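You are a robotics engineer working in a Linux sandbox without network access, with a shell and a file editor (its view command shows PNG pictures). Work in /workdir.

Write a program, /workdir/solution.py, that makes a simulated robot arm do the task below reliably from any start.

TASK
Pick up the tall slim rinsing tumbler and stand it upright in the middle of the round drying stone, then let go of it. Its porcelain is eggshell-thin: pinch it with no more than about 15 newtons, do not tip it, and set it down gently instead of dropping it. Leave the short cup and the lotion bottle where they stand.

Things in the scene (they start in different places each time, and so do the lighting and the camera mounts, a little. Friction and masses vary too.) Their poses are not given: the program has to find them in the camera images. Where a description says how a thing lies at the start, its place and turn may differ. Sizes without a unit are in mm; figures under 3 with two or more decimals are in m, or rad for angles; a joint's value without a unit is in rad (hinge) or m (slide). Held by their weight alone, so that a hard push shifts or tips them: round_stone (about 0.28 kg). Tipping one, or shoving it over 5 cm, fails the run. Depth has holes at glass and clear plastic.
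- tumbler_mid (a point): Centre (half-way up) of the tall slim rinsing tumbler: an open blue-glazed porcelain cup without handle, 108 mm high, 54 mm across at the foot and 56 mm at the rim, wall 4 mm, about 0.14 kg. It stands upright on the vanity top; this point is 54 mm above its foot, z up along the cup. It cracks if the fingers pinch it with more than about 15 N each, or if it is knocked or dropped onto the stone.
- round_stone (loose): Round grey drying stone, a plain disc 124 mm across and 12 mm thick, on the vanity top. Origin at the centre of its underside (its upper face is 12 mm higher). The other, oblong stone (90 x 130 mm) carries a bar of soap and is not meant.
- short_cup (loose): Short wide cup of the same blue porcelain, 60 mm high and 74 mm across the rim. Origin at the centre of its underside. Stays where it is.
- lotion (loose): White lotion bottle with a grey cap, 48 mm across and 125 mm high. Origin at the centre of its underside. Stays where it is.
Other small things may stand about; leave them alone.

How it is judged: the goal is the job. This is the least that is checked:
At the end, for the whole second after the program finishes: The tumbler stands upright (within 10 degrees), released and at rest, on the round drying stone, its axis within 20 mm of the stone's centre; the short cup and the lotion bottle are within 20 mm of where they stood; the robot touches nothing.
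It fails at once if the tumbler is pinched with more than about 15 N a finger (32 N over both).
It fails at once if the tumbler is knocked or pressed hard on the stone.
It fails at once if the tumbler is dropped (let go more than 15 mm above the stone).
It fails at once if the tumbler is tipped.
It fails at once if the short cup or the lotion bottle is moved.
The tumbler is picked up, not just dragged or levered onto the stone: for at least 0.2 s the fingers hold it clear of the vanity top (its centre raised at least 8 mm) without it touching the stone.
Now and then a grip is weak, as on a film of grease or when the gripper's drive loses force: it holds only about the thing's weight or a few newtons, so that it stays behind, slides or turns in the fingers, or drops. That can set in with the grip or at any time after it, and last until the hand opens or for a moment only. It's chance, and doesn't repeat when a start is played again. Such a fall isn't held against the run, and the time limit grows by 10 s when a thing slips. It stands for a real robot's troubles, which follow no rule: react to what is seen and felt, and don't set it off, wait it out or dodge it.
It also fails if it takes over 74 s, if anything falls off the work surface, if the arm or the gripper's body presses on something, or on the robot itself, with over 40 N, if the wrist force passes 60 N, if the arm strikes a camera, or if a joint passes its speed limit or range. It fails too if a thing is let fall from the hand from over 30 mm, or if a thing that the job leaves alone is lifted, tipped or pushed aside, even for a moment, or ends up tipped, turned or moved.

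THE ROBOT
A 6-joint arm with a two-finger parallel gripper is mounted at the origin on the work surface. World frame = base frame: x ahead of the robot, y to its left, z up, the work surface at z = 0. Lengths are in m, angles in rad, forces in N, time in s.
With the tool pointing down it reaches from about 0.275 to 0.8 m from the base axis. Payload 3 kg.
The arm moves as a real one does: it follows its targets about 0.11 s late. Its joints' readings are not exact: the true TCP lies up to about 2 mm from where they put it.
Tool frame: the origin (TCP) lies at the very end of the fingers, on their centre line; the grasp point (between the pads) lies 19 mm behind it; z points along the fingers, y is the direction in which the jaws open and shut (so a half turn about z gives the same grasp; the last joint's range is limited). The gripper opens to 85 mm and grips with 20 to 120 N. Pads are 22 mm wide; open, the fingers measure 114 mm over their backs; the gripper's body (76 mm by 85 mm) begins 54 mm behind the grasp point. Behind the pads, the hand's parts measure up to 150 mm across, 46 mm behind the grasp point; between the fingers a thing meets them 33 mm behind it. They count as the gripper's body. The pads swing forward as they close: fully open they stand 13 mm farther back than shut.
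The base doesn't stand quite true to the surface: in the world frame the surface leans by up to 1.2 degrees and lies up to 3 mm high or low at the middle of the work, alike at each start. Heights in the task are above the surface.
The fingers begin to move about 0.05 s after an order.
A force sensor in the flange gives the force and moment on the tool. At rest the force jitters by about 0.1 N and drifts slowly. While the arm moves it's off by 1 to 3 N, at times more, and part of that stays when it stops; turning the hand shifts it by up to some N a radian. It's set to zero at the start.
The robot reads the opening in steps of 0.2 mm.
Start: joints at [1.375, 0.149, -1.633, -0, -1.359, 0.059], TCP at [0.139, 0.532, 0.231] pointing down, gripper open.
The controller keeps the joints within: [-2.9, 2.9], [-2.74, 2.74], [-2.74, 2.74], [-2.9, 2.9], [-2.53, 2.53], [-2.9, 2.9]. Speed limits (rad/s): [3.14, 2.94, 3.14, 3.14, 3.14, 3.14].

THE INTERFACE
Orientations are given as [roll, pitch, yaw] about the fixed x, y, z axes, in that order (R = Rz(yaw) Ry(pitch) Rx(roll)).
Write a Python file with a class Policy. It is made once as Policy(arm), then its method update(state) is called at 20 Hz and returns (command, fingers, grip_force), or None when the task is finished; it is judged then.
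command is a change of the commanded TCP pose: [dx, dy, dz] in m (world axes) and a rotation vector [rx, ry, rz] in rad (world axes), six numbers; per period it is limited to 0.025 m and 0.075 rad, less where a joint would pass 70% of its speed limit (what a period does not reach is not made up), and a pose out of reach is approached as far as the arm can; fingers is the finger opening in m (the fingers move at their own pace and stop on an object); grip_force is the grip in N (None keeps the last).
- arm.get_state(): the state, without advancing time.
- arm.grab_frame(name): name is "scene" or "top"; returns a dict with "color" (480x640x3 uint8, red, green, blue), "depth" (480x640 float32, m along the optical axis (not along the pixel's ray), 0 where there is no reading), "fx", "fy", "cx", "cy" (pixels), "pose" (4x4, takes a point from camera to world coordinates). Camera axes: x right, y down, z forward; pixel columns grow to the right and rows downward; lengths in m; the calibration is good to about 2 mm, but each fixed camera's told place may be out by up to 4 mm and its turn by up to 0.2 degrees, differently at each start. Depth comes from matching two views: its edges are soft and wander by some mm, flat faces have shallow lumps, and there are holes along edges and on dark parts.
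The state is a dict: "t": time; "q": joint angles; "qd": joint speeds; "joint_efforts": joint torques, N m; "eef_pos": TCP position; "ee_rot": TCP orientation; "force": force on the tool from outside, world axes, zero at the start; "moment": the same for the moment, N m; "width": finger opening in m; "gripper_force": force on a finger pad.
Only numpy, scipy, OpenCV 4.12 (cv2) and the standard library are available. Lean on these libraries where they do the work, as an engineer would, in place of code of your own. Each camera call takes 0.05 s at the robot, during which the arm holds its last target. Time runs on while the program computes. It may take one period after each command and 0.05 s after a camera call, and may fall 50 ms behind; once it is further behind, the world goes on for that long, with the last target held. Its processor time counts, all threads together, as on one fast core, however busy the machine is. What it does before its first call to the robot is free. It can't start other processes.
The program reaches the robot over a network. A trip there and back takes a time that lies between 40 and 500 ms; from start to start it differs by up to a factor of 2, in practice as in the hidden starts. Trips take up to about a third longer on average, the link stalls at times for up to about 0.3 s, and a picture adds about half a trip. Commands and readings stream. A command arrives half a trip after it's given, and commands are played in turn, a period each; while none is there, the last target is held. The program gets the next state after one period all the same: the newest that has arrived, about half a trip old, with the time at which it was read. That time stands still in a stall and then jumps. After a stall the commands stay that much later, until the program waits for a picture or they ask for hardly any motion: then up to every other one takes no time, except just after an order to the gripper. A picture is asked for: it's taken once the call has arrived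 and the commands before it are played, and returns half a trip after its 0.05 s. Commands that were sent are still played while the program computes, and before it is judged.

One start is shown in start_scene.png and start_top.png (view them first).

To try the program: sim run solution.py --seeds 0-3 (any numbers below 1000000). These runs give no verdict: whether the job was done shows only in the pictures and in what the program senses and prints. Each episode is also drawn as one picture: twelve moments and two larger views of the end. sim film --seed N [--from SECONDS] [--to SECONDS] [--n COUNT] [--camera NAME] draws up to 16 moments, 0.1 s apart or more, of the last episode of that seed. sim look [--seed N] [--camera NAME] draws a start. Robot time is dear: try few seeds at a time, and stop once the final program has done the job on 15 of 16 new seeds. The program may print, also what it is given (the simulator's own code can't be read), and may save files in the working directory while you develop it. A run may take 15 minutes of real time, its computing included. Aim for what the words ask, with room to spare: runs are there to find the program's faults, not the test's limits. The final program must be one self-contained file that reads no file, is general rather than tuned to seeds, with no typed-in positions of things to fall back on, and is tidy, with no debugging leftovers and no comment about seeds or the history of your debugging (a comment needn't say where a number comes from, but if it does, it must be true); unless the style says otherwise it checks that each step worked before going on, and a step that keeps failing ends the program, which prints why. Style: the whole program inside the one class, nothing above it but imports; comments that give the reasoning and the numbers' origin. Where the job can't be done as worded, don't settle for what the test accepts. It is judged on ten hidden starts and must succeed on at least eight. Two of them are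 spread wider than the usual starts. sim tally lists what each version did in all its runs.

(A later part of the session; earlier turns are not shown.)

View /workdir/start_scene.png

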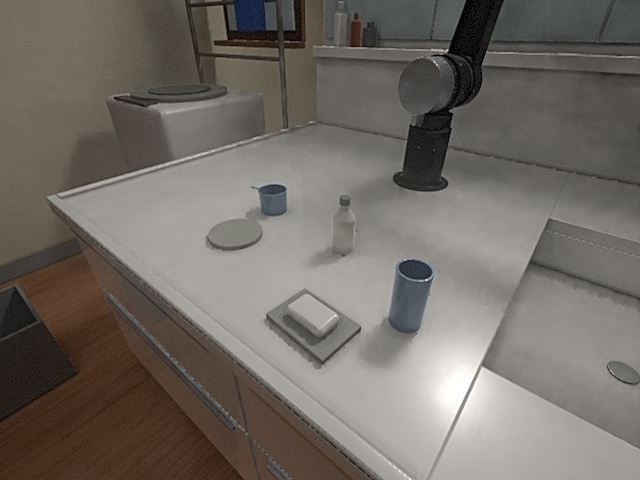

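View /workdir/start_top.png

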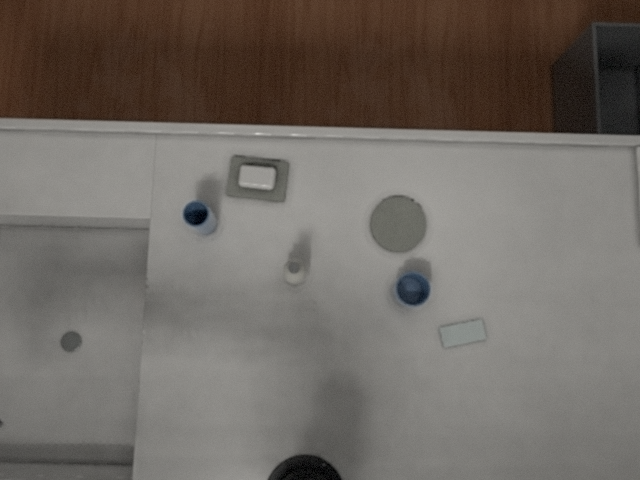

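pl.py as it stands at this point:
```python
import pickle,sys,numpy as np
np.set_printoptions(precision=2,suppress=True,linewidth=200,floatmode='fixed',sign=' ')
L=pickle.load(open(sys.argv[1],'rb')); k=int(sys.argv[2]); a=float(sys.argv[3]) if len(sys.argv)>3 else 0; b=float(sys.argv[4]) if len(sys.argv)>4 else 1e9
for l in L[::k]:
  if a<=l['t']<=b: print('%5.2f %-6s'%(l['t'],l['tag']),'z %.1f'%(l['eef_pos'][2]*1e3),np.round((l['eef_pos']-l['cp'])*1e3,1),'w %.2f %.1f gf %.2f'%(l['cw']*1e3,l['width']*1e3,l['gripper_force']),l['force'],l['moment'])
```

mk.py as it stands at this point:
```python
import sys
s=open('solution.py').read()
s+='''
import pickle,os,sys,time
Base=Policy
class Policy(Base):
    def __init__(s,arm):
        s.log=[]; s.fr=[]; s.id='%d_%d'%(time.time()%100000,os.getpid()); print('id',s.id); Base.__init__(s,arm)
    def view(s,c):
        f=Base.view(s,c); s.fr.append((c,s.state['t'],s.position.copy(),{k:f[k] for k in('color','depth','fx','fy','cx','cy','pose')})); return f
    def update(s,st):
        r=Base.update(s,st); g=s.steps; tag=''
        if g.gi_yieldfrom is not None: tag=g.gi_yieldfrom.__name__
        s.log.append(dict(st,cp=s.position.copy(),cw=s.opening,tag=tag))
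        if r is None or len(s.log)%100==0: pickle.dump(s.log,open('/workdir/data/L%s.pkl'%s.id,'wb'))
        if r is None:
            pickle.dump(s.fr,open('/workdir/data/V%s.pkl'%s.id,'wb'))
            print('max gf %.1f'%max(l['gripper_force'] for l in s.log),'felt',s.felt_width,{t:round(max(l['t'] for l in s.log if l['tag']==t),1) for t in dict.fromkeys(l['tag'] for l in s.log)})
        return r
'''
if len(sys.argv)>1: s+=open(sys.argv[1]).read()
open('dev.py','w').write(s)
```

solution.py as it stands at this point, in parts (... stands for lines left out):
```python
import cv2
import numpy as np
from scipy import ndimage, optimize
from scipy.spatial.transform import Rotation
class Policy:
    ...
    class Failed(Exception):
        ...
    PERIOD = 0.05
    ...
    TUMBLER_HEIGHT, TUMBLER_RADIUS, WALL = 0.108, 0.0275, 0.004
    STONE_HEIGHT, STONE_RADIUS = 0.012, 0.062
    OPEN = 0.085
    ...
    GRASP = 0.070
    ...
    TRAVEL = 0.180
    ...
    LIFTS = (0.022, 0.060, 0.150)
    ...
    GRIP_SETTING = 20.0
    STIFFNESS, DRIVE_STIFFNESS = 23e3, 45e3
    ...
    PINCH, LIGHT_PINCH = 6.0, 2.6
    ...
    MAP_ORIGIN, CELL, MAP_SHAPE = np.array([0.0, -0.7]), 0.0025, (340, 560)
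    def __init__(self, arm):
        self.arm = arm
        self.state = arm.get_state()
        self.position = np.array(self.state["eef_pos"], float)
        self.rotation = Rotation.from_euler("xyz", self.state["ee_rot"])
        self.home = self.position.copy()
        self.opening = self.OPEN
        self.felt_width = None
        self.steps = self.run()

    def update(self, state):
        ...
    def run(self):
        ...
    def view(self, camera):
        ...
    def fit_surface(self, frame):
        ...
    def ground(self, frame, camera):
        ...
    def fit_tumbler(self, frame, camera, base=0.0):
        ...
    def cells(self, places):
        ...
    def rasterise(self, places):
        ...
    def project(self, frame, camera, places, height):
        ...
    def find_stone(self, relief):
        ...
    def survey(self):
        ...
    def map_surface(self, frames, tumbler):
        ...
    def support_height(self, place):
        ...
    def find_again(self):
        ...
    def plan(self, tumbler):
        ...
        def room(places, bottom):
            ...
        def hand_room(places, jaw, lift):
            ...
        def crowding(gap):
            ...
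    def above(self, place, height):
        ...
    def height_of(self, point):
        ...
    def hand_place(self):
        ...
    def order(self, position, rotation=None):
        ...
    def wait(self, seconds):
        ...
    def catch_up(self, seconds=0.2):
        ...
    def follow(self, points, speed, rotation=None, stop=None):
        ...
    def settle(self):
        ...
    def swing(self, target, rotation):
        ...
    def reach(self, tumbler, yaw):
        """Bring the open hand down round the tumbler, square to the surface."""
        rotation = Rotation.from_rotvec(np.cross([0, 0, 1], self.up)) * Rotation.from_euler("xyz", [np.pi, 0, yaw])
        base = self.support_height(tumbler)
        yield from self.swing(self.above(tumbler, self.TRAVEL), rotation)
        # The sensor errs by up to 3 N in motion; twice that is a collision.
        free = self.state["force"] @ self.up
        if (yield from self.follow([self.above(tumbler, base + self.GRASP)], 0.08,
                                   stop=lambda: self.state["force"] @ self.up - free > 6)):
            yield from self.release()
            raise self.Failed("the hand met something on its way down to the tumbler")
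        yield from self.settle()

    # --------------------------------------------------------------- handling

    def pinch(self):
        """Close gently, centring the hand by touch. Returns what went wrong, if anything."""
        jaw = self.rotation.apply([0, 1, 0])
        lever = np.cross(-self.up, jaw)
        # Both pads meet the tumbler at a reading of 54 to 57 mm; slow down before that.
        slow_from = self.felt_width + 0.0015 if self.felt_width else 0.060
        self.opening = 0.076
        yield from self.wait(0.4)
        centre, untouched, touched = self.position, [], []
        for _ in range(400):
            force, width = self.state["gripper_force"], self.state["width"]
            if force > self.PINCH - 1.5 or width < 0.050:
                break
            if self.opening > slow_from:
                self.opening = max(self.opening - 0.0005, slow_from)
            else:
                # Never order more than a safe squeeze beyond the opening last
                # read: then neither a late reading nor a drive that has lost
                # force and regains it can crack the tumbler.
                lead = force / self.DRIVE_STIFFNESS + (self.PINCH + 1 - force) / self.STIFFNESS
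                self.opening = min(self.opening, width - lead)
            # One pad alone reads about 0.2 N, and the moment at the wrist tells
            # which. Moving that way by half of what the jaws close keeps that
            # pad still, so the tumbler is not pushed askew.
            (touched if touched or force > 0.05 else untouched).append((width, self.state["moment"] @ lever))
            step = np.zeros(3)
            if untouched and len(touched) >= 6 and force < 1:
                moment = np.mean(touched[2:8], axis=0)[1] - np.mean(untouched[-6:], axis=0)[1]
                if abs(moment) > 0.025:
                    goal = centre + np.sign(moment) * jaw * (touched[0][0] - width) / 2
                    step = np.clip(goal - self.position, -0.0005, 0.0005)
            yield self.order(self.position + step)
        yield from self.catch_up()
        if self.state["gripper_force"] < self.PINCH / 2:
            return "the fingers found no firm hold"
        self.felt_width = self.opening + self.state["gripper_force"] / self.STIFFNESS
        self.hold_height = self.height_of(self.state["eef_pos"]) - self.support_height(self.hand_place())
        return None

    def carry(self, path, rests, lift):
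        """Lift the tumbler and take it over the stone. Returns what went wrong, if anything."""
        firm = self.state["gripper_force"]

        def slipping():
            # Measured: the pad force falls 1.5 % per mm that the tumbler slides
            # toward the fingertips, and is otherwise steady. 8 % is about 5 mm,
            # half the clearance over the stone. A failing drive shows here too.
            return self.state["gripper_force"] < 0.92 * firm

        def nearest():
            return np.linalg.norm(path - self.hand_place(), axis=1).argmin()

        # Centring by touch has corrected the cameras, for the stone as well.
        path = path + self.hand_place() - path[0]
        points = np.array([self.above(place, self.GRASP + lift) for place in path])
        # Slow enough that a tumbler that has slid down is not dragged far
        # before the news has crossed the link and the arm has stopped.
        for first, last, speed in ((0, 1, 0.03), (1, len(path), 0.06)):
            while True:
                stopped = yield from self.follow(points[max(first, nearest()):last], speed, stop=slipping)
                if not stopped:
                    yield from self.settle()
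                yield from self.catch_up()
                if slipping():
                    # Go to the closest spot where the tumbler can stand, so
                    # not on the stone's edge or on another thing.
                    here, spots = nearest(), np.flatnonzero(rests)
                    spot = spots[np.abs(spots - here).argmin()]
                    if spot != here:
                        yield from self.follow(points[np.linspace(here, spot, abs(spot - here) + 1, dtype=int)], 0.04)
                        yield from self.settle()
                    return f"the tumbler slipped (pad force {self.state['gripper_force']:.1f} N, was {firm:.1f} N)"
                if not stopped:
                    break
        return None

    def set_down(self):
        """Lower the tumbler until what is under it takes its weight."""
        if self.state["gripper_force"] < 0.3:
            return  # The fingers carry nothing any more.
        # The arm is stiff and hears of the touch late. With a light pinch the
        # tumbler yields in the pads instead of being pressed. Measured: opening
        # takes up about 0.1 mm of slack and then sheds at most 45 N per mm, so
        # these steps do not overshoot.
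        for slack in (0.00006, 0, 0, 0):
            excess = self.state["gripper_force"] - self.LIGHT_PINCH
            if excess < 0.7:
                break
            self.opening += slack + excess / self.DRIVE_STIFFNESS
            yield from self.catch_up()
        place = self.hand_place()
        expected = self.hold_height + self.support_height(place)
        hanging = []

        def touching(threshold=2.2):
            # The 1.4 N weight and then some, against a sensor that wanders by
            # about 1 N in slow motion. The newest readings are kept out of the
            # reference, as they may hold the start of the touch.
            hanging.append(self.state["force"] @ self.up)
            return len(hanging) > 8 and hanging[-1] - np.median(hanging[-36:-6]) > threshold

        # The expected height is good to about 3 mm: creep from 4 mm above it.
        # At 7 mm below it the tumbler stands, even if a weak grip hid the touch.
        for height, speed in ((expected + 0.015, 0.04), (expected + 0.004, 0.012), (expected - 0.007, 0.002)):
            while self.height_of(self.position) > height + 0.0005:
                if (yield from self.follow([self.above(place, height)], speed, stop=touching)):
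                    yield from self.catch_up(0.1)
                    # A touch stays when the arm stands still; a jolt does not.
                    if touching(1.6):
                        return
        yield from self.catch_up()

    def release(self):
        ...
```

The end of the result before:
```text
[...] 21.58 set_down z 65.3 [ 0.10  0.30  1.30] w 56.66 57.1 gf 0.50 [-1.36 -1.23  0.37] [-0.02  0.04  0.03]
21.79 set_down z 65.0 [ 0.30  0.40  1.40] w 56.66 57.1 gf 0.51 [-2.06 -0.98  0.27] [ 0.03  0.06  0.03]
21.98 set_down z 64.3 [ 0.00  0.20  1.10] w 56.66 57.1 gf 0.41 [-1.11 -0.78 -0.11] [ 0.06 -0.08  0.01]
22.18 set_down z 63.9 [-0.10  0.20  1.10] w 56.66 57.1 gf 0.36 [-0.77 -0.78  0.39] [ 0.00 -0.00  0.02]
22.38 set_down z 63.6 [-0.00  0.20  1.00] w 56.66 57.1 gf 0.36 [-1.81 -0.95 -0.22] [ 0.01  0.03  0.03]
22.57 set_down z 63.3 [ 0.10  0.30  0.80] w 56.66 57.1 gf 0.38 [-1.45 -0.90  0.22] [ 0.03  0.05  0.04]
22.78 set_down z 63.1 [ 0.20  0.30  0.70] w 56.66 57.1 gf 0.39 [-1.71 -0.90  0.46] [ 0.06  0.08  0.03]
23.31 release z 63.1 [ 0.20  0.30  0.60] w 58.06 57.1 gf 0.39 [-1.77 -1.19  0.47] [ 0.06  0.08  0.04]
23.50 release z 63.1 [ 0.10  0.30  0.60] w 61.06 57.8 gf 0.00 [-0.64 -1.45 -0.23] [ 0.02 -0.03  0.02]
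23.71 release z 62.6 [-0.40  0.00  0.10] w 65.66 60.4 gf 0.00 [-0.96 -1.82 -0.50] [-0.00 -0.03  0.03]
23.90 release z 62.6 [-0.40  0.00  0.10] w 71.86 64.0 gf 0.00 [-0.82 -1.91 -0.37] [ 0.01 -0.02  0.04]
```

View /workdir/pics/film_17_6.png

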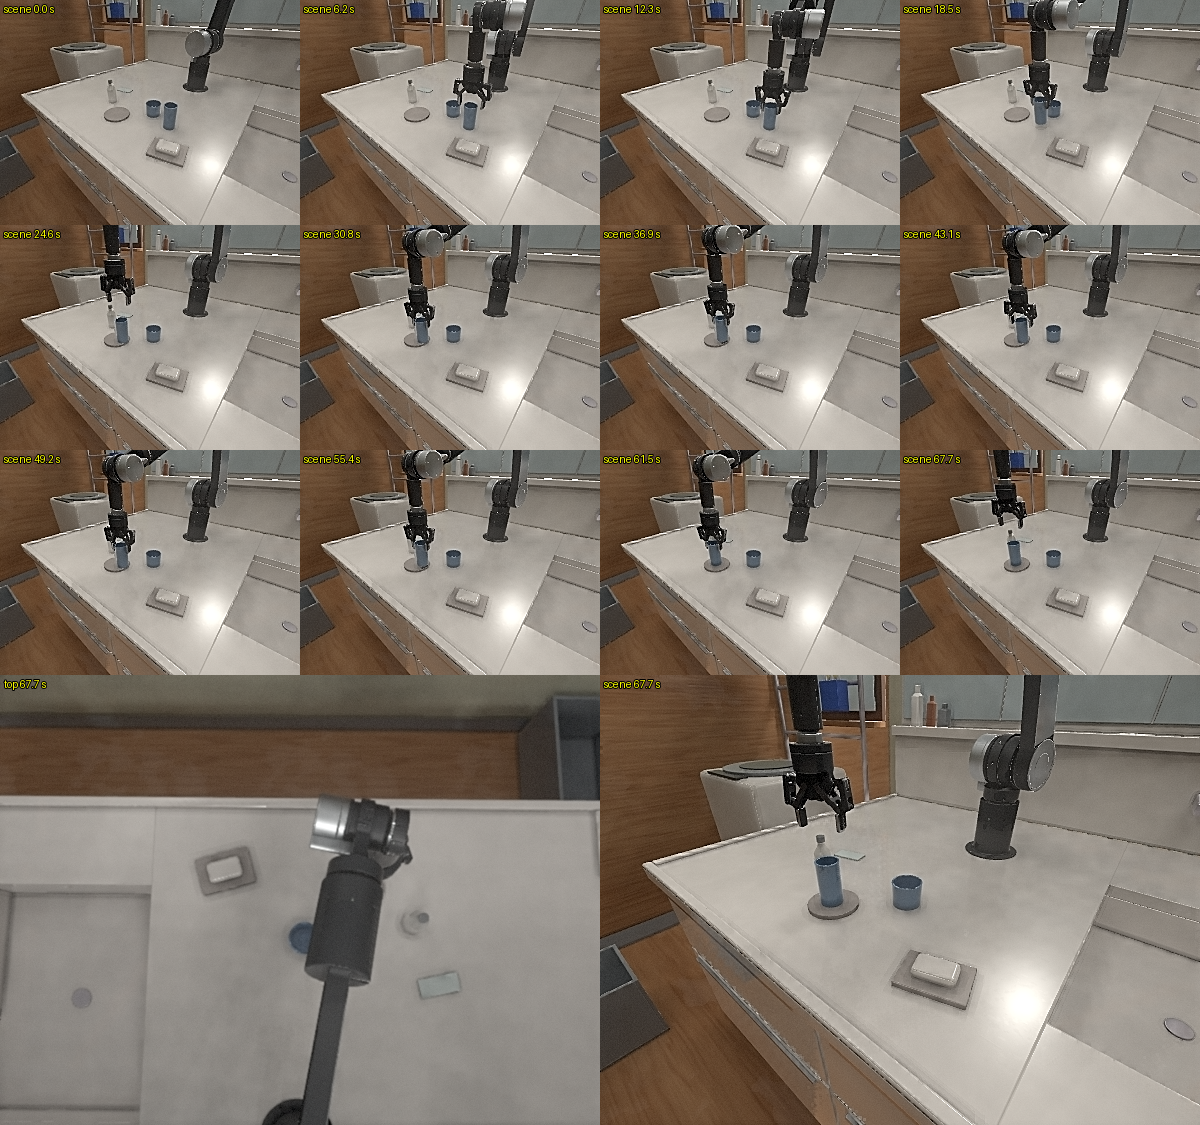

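```bash
cd /workdir; python3 - <<'E'
s=open('solution.py').read()
def rep(a,b):
    global s
    assert s.count(a)==1,a
    s=s.replace(a,b)
rep("        self.felt_width = None\n","")
rep('''        # Both pads meet the tumbler at a reading of 54 to 57 mm; slow down before that.
        slow_from = self.felt_width + 0.0015 if self.felt_width else 0.060
        self.opening = 0.076
        yield from self.wait(0.4)
''','''        # Both pads meet the tumbler at a reading of 54.5 to 57 mm (measured; it
        # differs from grip to grip), so the closing slows down well before that.
        slow_from = 0.059
        self.opening = 0.076
        yield from self.wait(0.5)
''')
rep('''        self.felt_width = self.opening + self.state["gripper_force"] / self.STIFFNESS
''','''        self.hold_force = self.state["gripper_force"]
''')
rep('''        if (yield from self.follow([self.above(tumbler, base + self.GRASP)], 0.08,''','''        if (yield from self.follow([self.above(tumbler, base + self.GRASP - 0.003)], 0.08,''')
rep('''on its way down to the tumbler")
        yield from self.settle()
''','''on its way down to the tumbler")
        # The hand lurches sideways by some mm when the joints reverse. Ending on
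        # an upward move has that happen now rather than at lift-off.
        yield from self.follow([self.above(tumbler, base + self.GRASP)], 0.02)
        yield from self.catch_up(0.4)
        yield from self.settle()
''')
i=s.index("    def carry("); j=s.index("    def set_down(")
s=s[:i]+'''    def carry(self, path, rests, lift):
        """Lift the tumbler and take it over the stone. Returns what went wrong, if anything."""
        firm = self.hold_force

        def slid():
            # Measured: the pad force falls 1.5 % per mm that the tumbler slides
            # toward the fingertips. A failing drive shows here too.
            return (1 - self.state["gripper_force"] / firm) / 15

        def slipping():
            return slid() > 0.005  # Half the clearance over the stone.

        def nearest():
            return np.linalg.norm(path - self.hand_place(), axis=1).argmin()

        # Centring by touch has corrected the cameras, for the stone as well.
        path = path + self.hand_place() - path[0]
        points = np.array([self.above(place, self.GRASP + lift) for place in path])
        yield from self.follow(points[:1], 0.03, stop=lambda: slid() > 0.011)
        yield from self.settle()
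        yield from self.catch_up()
        # The tumbler may seat itself at lift-off, which reads like a short
        # slide. In case it was one, it is carried that much higher.
        if slid() <= 0.011:
            points += max(slid(), 0) * self.up
            firm = self.state["gripper_force"]
        while not slipping():
            # Slow enough that a tumbler that has slid down is not dragged far
            # before the news has crossed the link and the arm has stopped.
            stopped = yield from self.follow(points[nearest():], 0.06, stop=slipping)
            yield from self.settle()
            yield from self.catch_up()
            if not stopped and not slipping():
                return None
        trouble = f"the grip slipped (pad force {self.state['gripper_force']:.1f} N, was {firm:.1f} N)"
        # Go to the closest spot where the tumbler can stand, so not on the
        # stone's edge or on another thing.
        here, spots = nearest(), np.flatnonzero(rests)
        spot = spots[np.abs(spots - here).argmin()]
        if spot != here:
            yield from self.follow(points[np.linspace(here, spot, abs(spot - here) + 1, dtype=int)], 0.04)
            yield from self.settle()
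        return trouble

'''+s[j:]
rep('''        for slack in (0.00006, 0, 0, 0):
            excess = self.state["gripper_force"] - self.LIGHT_PINCH
            if excess < 0.7:
                break
            self.opening += slack + excess / self.DRIVE_STIFFNESS
            yield from self.catch_up()
''','''        slack, force = 0.00006, self.hold_force
        for _ in range(4):
            self.opening += slack + (force - self.LIGHT_PINCH) / self.DRIVE_STIFFNESS
            yield from self.catch_up()
            slack, force = 0, self.state["gripper_force"]
            if force < self.LIGHT_PINCH + 0.7:
                break
''')
rep('''        for height, speed in ((expected + 0.015, 0.04), (expected + 0.004, 0.012), (expected - 0.007, 0.002)):
''','''        # A limp grip cannot press, so it need not creep as slowly.
        creep = 0.0025 if force > 1.5 else 0.008
        for height, speed in ((expected + 0.020, 0.04), (expected + 0.004, 0.012), (expected - 0.007, creep)):
''')
open('solution.py','w').write(s)
E
sed -i "s/'felt',s.felt_width,//" mk.py; sed -i "s/if d<(9,.135,.088,.070)\[mode\]/if d<(.105,.092,.082,.045)[mode]/; s/os.getpid()\/\/2%4/int(s.home_key)%4/" x2.txt; sed -i 's/int(s.home_key)%4/MODE/' x2.txt
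for m in 0 1 2; do sed "s/MODE/$m/" x2.txt > x3.txt; python3 mk.py x3.txt; sim run dev.py --seeds $((10+m)); done
```

```text
seed 10: ran (46.95 s, 0.42 s of it while the program computed)
  peaks (forces smoothed over 0.04 s; joint_speed as a share of its limit): {'wrist_N': 11.17, 'joint_speed': 0.19}
  printed:
    id 24678_18235
    fault 0 19.5083 0.10376546896696229
    Trying again at 24.1 s: the grip slipped (pad force 0.1 N, was 8.1 N)
    The tumbler stands 1 mm from the stone's centre.
    max gf 8.1 {'reach': 27.8, 'pinch': 32.8, 'carry': 37.2, 'release': 45.2, 'set_down': 42.3, '': 45.3}
seed 10 drawn, picture: /workdir/pics/film_18_10.png
1 run
seed 11: ran (50.2 s, 0.41 s of it while the program computed)
  peaks (forces smoothed over 0.04 s; joint_speed as a share of its limit): {'wrist_N': 7.75, 'joint_speed': 0.2}
  printed:
    id 24716_19624
    fault 1 19.7083 0.08979175858745966
    Trying again at 25.2 s: the grip slipped (pad force 0.2 N, was 7.2 N)
    The tumbler stands 2 mm from the stone's centre.
    max gf 7.6 {'reach': 28.7, 'pinch': 35.4, 'carry': 40.1, 'release': 48.4, 'set_down': 45.1, '': 48.4}
seed 11 drawn, picture: /workdir/pics/film_19_11.png
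1 run
seed 12: ran (51.72 s, 0.4 s of it while the program computed)
  peaks (forces smoothed over 0.04 s; joint_speed as a share of its limit): {'wrist_N': 10.67, 'joint_speed': 0.18}
  printed:
    id 24754_20970
    fault 2 15.9 0.08045905204157189
    Trying again at 25.4 s: the grip slipped (pad force 0.4 N, was 6.3 N)
    The tumbler stands 0 mm from the stone's centre.
    max gf 6.7 {'reach': 28.9, 'pinch': 36.9, 'carry': 40.5, 'set_down': 46.5, 'release': 49.8, '': 49.9}
seed 12 drawn, picture: /workdir/pics/film_20_12.png
1 run
```

```bash
cd /workdir; cat > sm.py <<'E'
import pickle,sys,itertools,numpy as np
for p in sys.argv[1:]:
    L=pickle.load(open(p,'rb')); print(p)
    for tag,g in itertools.groupby(L,lambda l:l['tag']):
        g=list(g); F=np.array([l['force'] for l in g]); G=[l['gripper_force'] for l in g]
        print('  %-9s %5.1f-%5.1f fz %5.1f..%5.1f  lat %.1f gf %.1f..%.1f end %.1f w %.1f z %.1f'%(tag,g[0]['t'],g[-1]['t'],F[:,2].min(),F[:,2].max(),np.linalg.norm(F[:,:2]-F[0,:2],axis=1).max(),min(G),max(G),G[-1],g[-1]['width']*1e3,g[-1]['eef_pos'][2]*1e3))
E
python3 sm.py data/L24678* data/L24716* data/L24754*; python3 pl.py data/L24754*.pkl 4 15.5 38
```

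```bash
cd /workdir; sim film --seed 12 --from 15.8 --to 25 --n 16 --camera scene
```

```text
data/L24678_18235.pkl
  reach       0.0-  6.5 fz  -1.5..  1.1  lat 2.4 gf 0.0..0.0 end 0.0 w 85.0 z 66.7
  pinch       6.5- 13.3 fz  -0.7..  4.3  lat 1.4 gf 0.0..7.8 end 7.8 w 54.3 z 70.2
  carry      13.3- 21.2 fz  -2.9..  4.0  lat 2.4 gf 0.0..8.1 end 0.2 w 54.7 z 86.7
  release    21.3- 23.8 fz  -1.1..  0.8  lat 1.4 gf 0.0..0.2 end 0.0 w 85.0 z 170.6
  reach      23.9- 27.8 fz  -1.1..  1.2  lat 2.0 gf 0.0..0.0 end 0.0 w 85.0 z 62.5
  pinch      27.8- 32.8 fz  -0.8..  5.8  lat 2.3 gf 0.0..5.3 end 5.3 w 56.2 z 65.7
  carry      32.8- 37.2 fz  -2.5.. 11.7  lat 2.7 gf 5.3..5.7 end 5.4 w 56.2 z 85.8
  set_down   37.3- 42.3 fz  -2.2..  3.3  lat 2.0 gf 3.2..5.4 end 3.4 w 56.4 z 76.3
  release    42.3- 45.2 fz  -1.5..  7.4  lat 2.8 gf 0.0..3.5 end 0.0 w 85.0 z 170.5
             45.3- 45.3 fz   0.5..  0.5  lat 0.0 gf 0.0..0.0 end 0.0 w 85.0 z 172.1
data/L24716_19624.pkl
  reach       0.0-  7.8 fz  -1.3..  1.8  lat 2.3 gf 0.0..0.0 end 0.0 w 85.0 z 66.0
  pinch       7.8- 14.5 fz  -0.3..  3.0  lat 2.7 gf 0.0..4.6 end 4.6 w 54.9 z 69.4
  carry      14.6- 22.1 fz  -2.0..  7.1  lat 3.1 gf 0.0..7.6 end 0.0 w 55.1 z 88.5
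  release    22.1- 24.8 fz  -0.9..  0.8  lat 1.8 gf 0.0..0.3 end 0.0 w 85.0 z 172.5
  reach      24.9- 28.7 fz  -0.9..  1.4  lat 1.3 gf 0.0..0.0 end 0.0 w 85.0 z 63.5
  pinch      28.8- 35.4 fz  -0.6..  2.9  lat 1.3 gf 0.0..5.2 end 5.2 w 54.7 z 66.2
  carry      35.4- 40.1 fz  -2.0.. -0.1  lat 1.6 gf 5.2..5.2 end 5.2 w 54.7 z 86.7
  set_down   40.1- 45.1 fz  -1.2..  3.3  lat 1.4 gf 3.2..5.2 end 3.4 w 54.7 z 76.5
  release    45.1- 48.4 fz  -1.3..  7.0  lat 2.3 gf 0.0..3.5 end 0.0 w 85.0 z 171.3
             48.4- 48.4 fz   1.0..  1.0  lat 0.0 gf 0.0..0.0 end 0.0 w 85.0 z 173.0
data/L24754_20970.pkl
  reach       0.0-  6.5 fz  -1.5..  1.1  lat 3.1 gf 0.0..0.0 end 0.0 w 85.0 z 68.9
  pinch       6.6- 12.1 fz  -0.1..  6.5  lat 3.1 gf 0.0..6.1 end 6.1 w 56.5 z 72.5
  carry      12.2- 18.3 fz  -2.4..  6.3  lat 2.6 gf 0.4..6.3 end 0.4 w 56.9 z 92.0
  set_down   18.4- 21.8 fz   0.1..  1.6  lat 1.7 gf 0.0..0.5 end 0.3 w 57.1 z 76.4
  release    21.9- 25.1 fz  -1.4..  1.1  lat 1.6 gf 0.0..0.3 end 0.0 w 85.0 z 177.8
  reach      25.1- 28.9 fz  -0.3..  1.5  lat 1.7 gf 0.0..0.0 end 0.0 w 85.0 z 79.1
  pinch      28.9- 36.9 fz  -0.8..  5.0  lat 2.4 gf 0.0..6.3 end 6.3 w 55.4 z 82.1
  carry      36.9- 40.5 fz  -2.9.. 10.2  lat 4.5 gf 6.2..6.7 end 6.3 w 55.2 z 91.3
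  set_down   40.5- 46.5 fz  -2.6..  2.0  lat 1.9 gf 3.0..6.3 end 3.1 w 55.4 z 81.3
  release    46.6- 49.8 fz  -1.7..  7.6  lat 1.8 gf 0.0..3.2 end 0.0 w 85.0 z 176.4
             49.9- 49.9 fz  -0.5.. -0.5  lat 0.0 gf 0.0..0.0 end 0.0 w 85.0 z 177.8
15.61 carry  z 93.4 [-17.80  13.00   1.00] w 56.51 56.5 gf 6.26 [-1.44  1.88 -1.23] [-0.06 -0.06  0.01]
15.81 carry  z 93.1 [-17.90  13.00   0.90] w 56.51 56.5 gf 6.26 [-1.46  0.58 -2.25] [-0.04 -0.07  0.02]
16.00 carry  z 92.9 [-18.30  13.40   0.90] w 56.51 56.5 gf 6.26 [-0.92  1.15 -1.46] [-0.06 -0.07  0.01]
16.21 carry  z 92.6 [-15.50  11.40   0.80] w 56.51 56.9 gf 1.11 [-0.74  0.85 -0.71] [-0.01 -0.01  0.01]
16.41 carry  z 92.7 [-5.50  4.30  0.90] w 56.51 56.9 gf 0.42 [-1.42  1.47 -0.62] [-0.01 -0.06  0.01]
16.59 carry  z 92.4 [ 0.30  0.20  0.60] w 56.51 56.9 gf 0.48 [-1.40  1.05  0.50] [ 0.05  0.06  0.01]
17.17 carry  z 92.4 [ 0.70 -0.20  0.50] w 56.51 56.9 gf 0.41 [-1.88  1.19  0.92] [ 0.06  0.06  0.00]
17.37 carry  z 92.3 [-1.80  1.50  0.60] w 56.51 56.9 gf 0.41 [-1.79  1.06  0.59] [ 0.05  0.06  0.01]
17.57 carry  z 92.4 [-7.90  5.80  0.70] w 56.51 56.9 gf 0.41 [-1.66  1.30  0.70] [ 0.07  0.06  0.02]
17.76 carry  z 92.6 [-12.10   9.00   1.10] w 56.51 56.9 gf 0.49 [-2.87  0.80 -0.40] [ 0.03  0.02  0.04]
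17.97 carry  z 92.4 [-10.50   8.00   0.90] w 56.51 56.9 gf 0.52 [-1.50  1.44  1.90] [ 0.05  0.10 -0.01]
18.13 carry  z 92.1 [-7.00  5.20  0.70] w 56.51 56.9 gf 0.43 [-2.43  0.47  0.44] [ 0.05  0.07  0.03]
18.37 set_down z 91.9 [-1.20  1.10  0.50] w 56.65 56.9 gf 0.43 [-1.43  0.94  1.30] [ 0.04  0.14 -0.00]
18.55 set_down z 91.9 [-0.00  0.20  0.50] w 56.65 56.9 gf 0.44 [-2.83  0.64  0.99] [ 0.06  0.08  0.04]
19.12 set_down z 91.9 [ 0.00  0.20  1.00] w 56.65 57.1 gf 0.22 [-1.73  0.44  0.35] [ 0.03  0.02  0.04]
19.32 set_down z 91.9 [ 0.00  0.20  2.90] w 56.65 57.1 gf 0.22 [-1.74  0.48  0.44] [ 0.02  0.00  0.03]
19.52 set_down z 91.7 [ 0.10 -0.00  4.50] w 56.65 57.1 gf 0.46 [-2.38  0.81  0.98] [ 0.06  0.09  0.03]
19.73 set_down z 89.9 [-0.30 -0.40  3.20] w 56.65 57.1 gf 0.00 [-0.82  0.34  0.13] [-0.03 -0.02  0.01]
19.91 set_down z 88.9 [ 1.00  0.30  2.40] w 56.65 57.1 gf 0.42 [-1.63  0.75  0.97] [ 0.03  0.12  0.01]
20.12 set_down z 88.6 [ 1.60  0.60  3.00] w 56.65 57.1 gf 0.42 [-2.20  1.06  1.08] [ 0.02  0.10  0.02]
20.32 set_down z 88.4 [ 1.70  0.60  4.30] w 56.65 57.1 gf 0.17 [-1.12  1.35  0.41] [ 0.02  0.00 -0.01]
20.52 set_down z 86.2 [ 0.70  0.00  3.70] w 56.65 57.1 gf 0.28 [ 0.20  1.25  0.62] [-0.11 -0.13 -0.01]
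20.71 set_down z 84.5 [ 0.50 -0.10  3.60] w 56.65 57.1 gf 0.33 [-0.54  1.42  0.05] [-0.15 -0.19 -0.01]
20.93 set_down z 82.9 [ 0.40 -0.20  3.50] w 56.65 57.1 gf 0.33 [-0.46  0.92  0.74] [-0.10 -0.17  0.00]
21.12 set_down z 81.3 [ 0.40 -0.20  3.60] w 56.65 57.1 gf 0.33 [-0.24  0.10  0.83] [-0.08 -0.16  0.01]
21.32 set_down z 79.7 [ 0.40 -0.30  3.40] w 56.65 57.1 gf 0.33 [-0.36  0.14  1.08] [-0.08 -0.13  0.02]
21.52 set_down z 78.1 [ 0.40 -0.30  2.50] w 56.65 57.1 gf 0.33 [-0.34 -0.18  1.15] [-0.05 -0.13  0.01]
21.72 set_down z 76.8 [ 0.40 -0.30  1.20] w 56.65 57.1 gf 0.32 [-0.56 -0.28  1.58] [-0.04 -0.14  0.03]
22.29 release z 76.1 [ 0.10  0.10  0.50] w 57.15 57.1 gf 0.32 [-0.14  0.13  0.71] [-0.12 -0.13 -0.00]
22.48 release z 76.1 [ 0.10  0.10  0.50] w 59.35 57.1 gf 0.32 [-0.12  0.37  0.88] [-0.12 -0.12  0.00]
22.70 release z 76.1 [ 0.10  0.10  0.50] w 63.15 58.4 gf 0.00 [-0.55  0.79 -0.29] [-0.03 -0.05  0.00]
22.90 release z 76.1 [ 0.10  0.10  0.50] w 68.55 61.4 gf 0.00 [-0.74  0.51 -0.11] [-0.02 -0.05  0.01]
23.07 release z 76.1 [ 0.10  0.10  0.50] w 75.55 64.9 gf 0.00 [-0.98  0.58 -0.06] [-0.03 -0.05  0.03]
23.28 release z 76.1 [ 0.10  0.10  0.50] w 84.15 71.2 gf 0.00 [-1.12  0.39 -0.19] [-0.03 -0.04  0.02]
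23.49 release z 76.1 [ 0.10  0.10  0.50] w 85.00 79.2 gf 0.00 [-1.15  0.06  0.09] [-0.03 -0.05  0.03]
23.70 release z 76.1 [ 0.10  0.10 -2.80] w 85.00 85.0 gf 0.00 [-1.07  0.63 -0.06] [-0.04 -0.06  0.01]
23.90 release z 76.1 [ -0.20   0.20 -19.70] w 85.00 85.0 gf 0.00 [-0.52  0.63 -0.18] [-0.04 -0.05  0.01]
24.10 release z 76.3 [ -1.50  -0.10 -42.60] w 85.00 85.0 gf 0.00 [-0.38  0.49 -1.12] [-0.02 -0.05  0.00]
24.30 release z 94.7 [ -3.60  -0.80 -47.30] w 85.00 85.0 gf 0.00 [-1.33 -0.97 -0.70] [-0.02 -0.07  0.03]
24.49 release z 121.5 [ -1.10   1.00 -43.10] w 85.00 85.0 gf 0.00 [-0.21  0.61 -0.41] [-0.05 -0.05  0.00]
24.70 release z 146.0 [ -0.90   1.40 -32.00] w 85.00 85.0 gf 0.00 [-0.98  0.40  0.59] [-0.01 -0.06  0.03]
24.90 release z 168.0 [ -0.60   1.70 -11.40] w 85.00 85.0 gf 0.00 [-1.09  0.73 -0.51] [-0.04 -0.06  0.01]
25.10 reach  z 179.1 [-0.40  1.80 -0.30] w 85.00 85.0 gf 0.00 [-1.75  0.79  0.14] [-0.05 -0.08  0.03]
25.73 reach  z 179.8 [ 0.10 -0.30  0.40] w 85.00 85.0 gf 0.00 [-1.30  1.77  0.06] [-0.06 -0.07 -0.00]
25.94 reach  z 179.8 [ 0.20 -1.00  0.40] w 85.00 85.0 gf 0.00 [-1.90  1.84  0.15] [-0.08 -0.09  0.02]
26.12 reach  z 180.4 [ 0.70 -0.80  1.00] w 85.00 85.0 gf 0.00 [-0.32 -0.10  0.23] [-0.00 -0.02  0.01]
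26.33 reach  z 180.5 [ 0.90 -0.80  5.20] w 85.00 85.0 gf 0.00 [-1.22  0.45  0.29] [-0.02 -0.06  0.03]
26.54 reach  z 180.5 [ 1.10 -0.90 18.50] w 85.00 85.0 gf 0.00 [-0.87  0.57 -0.06] [-0.02 -0.06  0.02]
26.74 reach  z 180.2 [ 2.70 -0.30 33.70] w 85.00 85.0 gf 0.00 [-0.71  0.84  0.22] [-0.03 -0.07  0.03]
26.94 reach  z 163.8 [ 2.30 -0.80 32.90] w 85.00 85.0 gf 0.00 [-0.53  0.88  0.50] [-0.06 -0.04  0.02]
27.12 reach  z 146.5 [ 1.30 -1.20 31.20] w 85.00 85.0 gf 0.00 [-0.50  0.95  1.23] [-0.01 -0.03  0.01]
27.34 reach  z 129.1 [ 0.70 -0.20 29.30] w 85.00 85.0 gf 0.00 [-0.10  0.72 -0.01] [-0.04 -0.04  0.01]
27.53 reach  z 114.1 [ 0.60 -0.10 28.80] w 85.00 85.0 gf 0.00 [-1.85  0.97  0.16] [-0.02 -0.07  0.04]
27.74 reach  z 97.9 [ 0.50 -0.10 19.10] w 85.00 85.0 gf 0.00 [-1.88  0.23  0.00] [-0.00 -0.07  0.05]
27.94 reach  z 84.1 [ 0.20 -0.10  5.60] w 85.00 85.0 gf 0.00 [-1.48  0.31  0.38] [-0.01 -0.06  0.03]
28.13 reach  z 79.2 [ 0.10 -0.10 -0.50] w 85.00 85.0 gf 0.00 [-0.91  0.01  0.26] [ 0.01 -0.04  0.03]
28.33 reach  z 79.1 [ 0.20 -0.00 -2.20] w 85.00 85.0 gf 0.00 [-1.07  0.29  0.75] [ 0.01 -0.05  0.04]
28.54 reach  z 79.1 [ 0.20 -0.00 -2.40] w 85.00 85.0 gf 0.00 [-1.33  0.21  0.92] [ 0.00 -0.05  0.03]
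28.74 reach  z 79.1 [ 0.10 -0.10 -2.40] w 85.00 85.0 gf 0.00 [-1.16  0.73  0.76] [ 0.00 -0.05  0.02]
28.94 pinch  z 79.1 [-0.90 -0.60 -2.40] w 76.00 85.0 gf 0.00 [-0.81  0.76  0.58] [-0.03 -0.03  0.00]
29.50 pinch  z 81.1 [-0.80 -0.10 -0.30] w 76.00 85.0 gf 0.00 [-1.70  0.81  0.10] [-0.04 -0.08  0.04]
29.70 pinch  z 81.2 [-0.90 -0.10 -0.30] w 76.00 76.1 gf 0.00 [-1.36  1.28  0.13] [-0.05 -0.08  0.04]
29.90 pinch  z 81.8 [-0.10  0.30  0.40] w 74.50 76.1 gf 0.00 [-1.16  0.79 -0.01] [-0.04 -0.07  0.02]
30.07 pinch  z 82.0 [ 0.00  0.40  0.50] w 72.50 76.1 gf 0.00 [-1.21  0.69  0.03] [-0.04 -0.06  0.03]
30.30 pinch  z 82.0 [ 0.00  0.40  0.50] w 70.50 73.8 gf 0.00 [-1.25  0.91 -0.10] [-0.04 -0.06  0.02]
30.50 pinch  z 82.0 [ 0.00  0.40  0.50] w 68.50 71.8 gf 0.00 [-1.35  0.86  0.10] [-0.04 -0.07  0.01]
30.70 pinch  z 82.0 [ 0.00  0.40  0.50] w 66.50 69.7 gf 0.00 [-1.17  0.88 -0.12] [-0.04 -0.08  0.03]
30.90 pinch  z 82.0 [ 0.00  0.40  0.50] w 64.50 67.7 gf 0.00 [-1.45  1.12 -0.15] [-0.06 -0.07  0.04]
31.09 pinch  z 82.0 [ 0.00  0.40  0.50] w 62.50 66.0 gf 0.00 [-1.26  0.90 -0.06] [-0.06 -0.07  0.02]
31.28 pinch  z 82.0 [ 0.00  0.40  0.50] w 60.50 64.0 gf 0.00 [-1.37  1.15 -0.29] [-0.06 -0.07  0.01]
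31.42 pinch  z 82.0 [ 0.00  0.40  0.50] w 59.00 62.7 gf 0.00 [-1.21  0.98 -0.07] [-0.06 -0.08  0.02]
31.70 pinch  z 82.0 [ 0.00  0.40  0.50] w 59.00 60.1 gf 0.00 [-1.52  1.05 -0.03] [-0.06 -0.07  0.03]
31.90 pinch  z 82.0 [ 0.00  0.40  0.50] w 58.66 59.0 gf 0.35 [-0.67  0.51  0.72] [-0.12 -0.19  0.02]
32.10 pinch  z 82.0 [-0.00  0.40  0.50] w 58.66 59.0 gf 0.35 [-0.85  0.60  0.53] [-0.11 -0.19  0.03]
32.30 pinch  z 82.0 [-0.20  0.50  0.50] w 58.29 58.6 gf 0.34 [-0.88  0.20  0.95] [-0.10 -0.19  0.03]
32.50 pinch  z 82.0 [-0.20  0.60  0.50] w 58.29 58.6 gf 0.33 [-0.81  0.42  0.53] [-0.11 -0.19  0.03]
32.58 pinch  z 82.0 [-0.30  0.60  0.60] w 58.11 58.4 gf 0.38 [-0.62  0.38  0.50] [-0.11 -0.20  0.02]
32.90 pinch  z 82.0 [-0.30  0.70  0.50] w 57.92 58.2 gf 0.34 [-0.51  0.10  0.54] [-0.11 -0.18  0.04]
33.09 pinch  z 82.4 [ 0.00  1.00  1.00] w 57.73 58.0 gf 0.12 [-0.84 -0.25 -0.69] [-0.03 -0.08  0.04]
33.30 pinch  z 82.5 [ 0.00  1.10  1.00] w 57.55 57.8 gf 0.20 [-0.76 -0.66 -0.23] [-0.05 -0.10  0.03]
33.50 pinch  z 82.5 [-0.00  1.10  1.00] w 57.36 57.7 gf 0.36 [-0.52 -0.91  0.56] [-0.08 -0.17  0.03]
33.69 pinch  z 82.5 [-0.10  1.20  1.10] w 57.18 57.5 gf 0.34 [-0.30 -0.45  0.17] [-0.08 -0.17  0.03]
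33.88 pinch  z 82.5 [-0.10  1.20  1.10] w 57.18 57.5 gf 0.35 [-0.28 -0.75  0.06] [-0.08 -0.17  0.02]
34.10 pinch  z 82.5 [-0.30  1.30  1.10] w 56.81 57.1 gf 0.35 [-0.35 -0.65  0.42] [-0.08 -0.16  0.03]
34.29 pinch  z 82.5 [-0.60  1.10  1.10] w 56.80 57.1 gf 0.31 [-0.62 -0.24  0.55] [-0.05 -0.19  0.03]
34.48 pinch  z 82.5 [-0.70  1.20  1.10] w 56.62 56.9 gf 0.33 [-0.34 -0.30  0.53] [-0.05 -0.19  0.04]
34.70 pinch  z 82.5 [-0.70  1.20  1.10] w 56.43 56.7 gf 0.38 [-0.48 -0.59  0.44] [-0.06 -0.21  0.04]
34.88 pinch  z 82.5 [-0.60  0.80  1.00] w 56.24 56.5 gf 0.12 [-1.09 -0.16 -0.84] [-0.02 -0.12  0.05]
35.10 pinch  z 82.5 [-0.40  0.20  1.00] w 56.06 56.4 gf 0.12 [-0.83  0.31 -0.69] [-0.02 -0.09  0.03]
35.29 pinch  z 83.0 [ 0.20  0.60  1.60] w 55.87 56.2 gf 0.12 [-1.00 -0.29 -0.03] [-0.02 -0.09  0.04]
35.50 pinch  z 82.9 [ 0.10  0.50  1.50] w 55.69 56.0 gf 0.27 [-0.34 -0.01  0.55] [-0.07 -0.14  0.01]
35.70 pinch  z 82.0 [-0.10  0.40  0.60] w 55.69 56.0 gf 0.35 [ 0.10  0.52  1.46] [-0.08 -0.16 -0.00]
35.88 pinch  z 82.0 [-0.30  0.50  0.60] w 55.32 55.6 gf 0.42 [ 0.05  0.40  1.51] [-0.09 -0.17 -0.00]
36.09 pinch  z 82.0 [-0.30  0.50  0.60] w 55.32 55.6 gf 0.47 [-0.03  0.52  1.39] [-0.10 -0.16  0.01]
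36.29 pinch  z 82.0 [-0.30  0.50  0.60] w 55.32 55.6 gf 1.90 [ 0.18  0.18  2.84] [-0.14 -0.24  0.00]
36.33 pinch  z 82.1 [-0.20  0.50  0.60] w 55.22 55.4 gf 4.37 [ 0.40  0.46  4.47] [-0.19 -0.27 -0.02]
36.70 pinch  z 82.1 [-0.20  0.40  0.60] w 55.22 55.4 gf 4.40 [ 0.45  0.92  4.08] [-0.12 -0.19 -0.01]
36.90 pinch  z 82.1 [-0.10  0.10  0.70] w 55.22 55.4 gf 6.35 [-1.58  2.99  4.99] [ 0.36  0.27 -0.03]
37.64 carry  z 82.1 [-0.10  0.10 -0.20] w 55.22 55.4 gf 6.35 [-1.64  2.97  5.08] [ 0.36  0.26 -0.03]
37.83 carry  z 82.0 [ 0.10  0.30 -4.40] w 55.22 55.4 gf 6.68 [-4.80  0.92 10.24] [ 0.14  0.89  0.02]
```

```text
picture: /workdir/pics/part_0_12.png
```

View /workdir/pics/part_0_12.png

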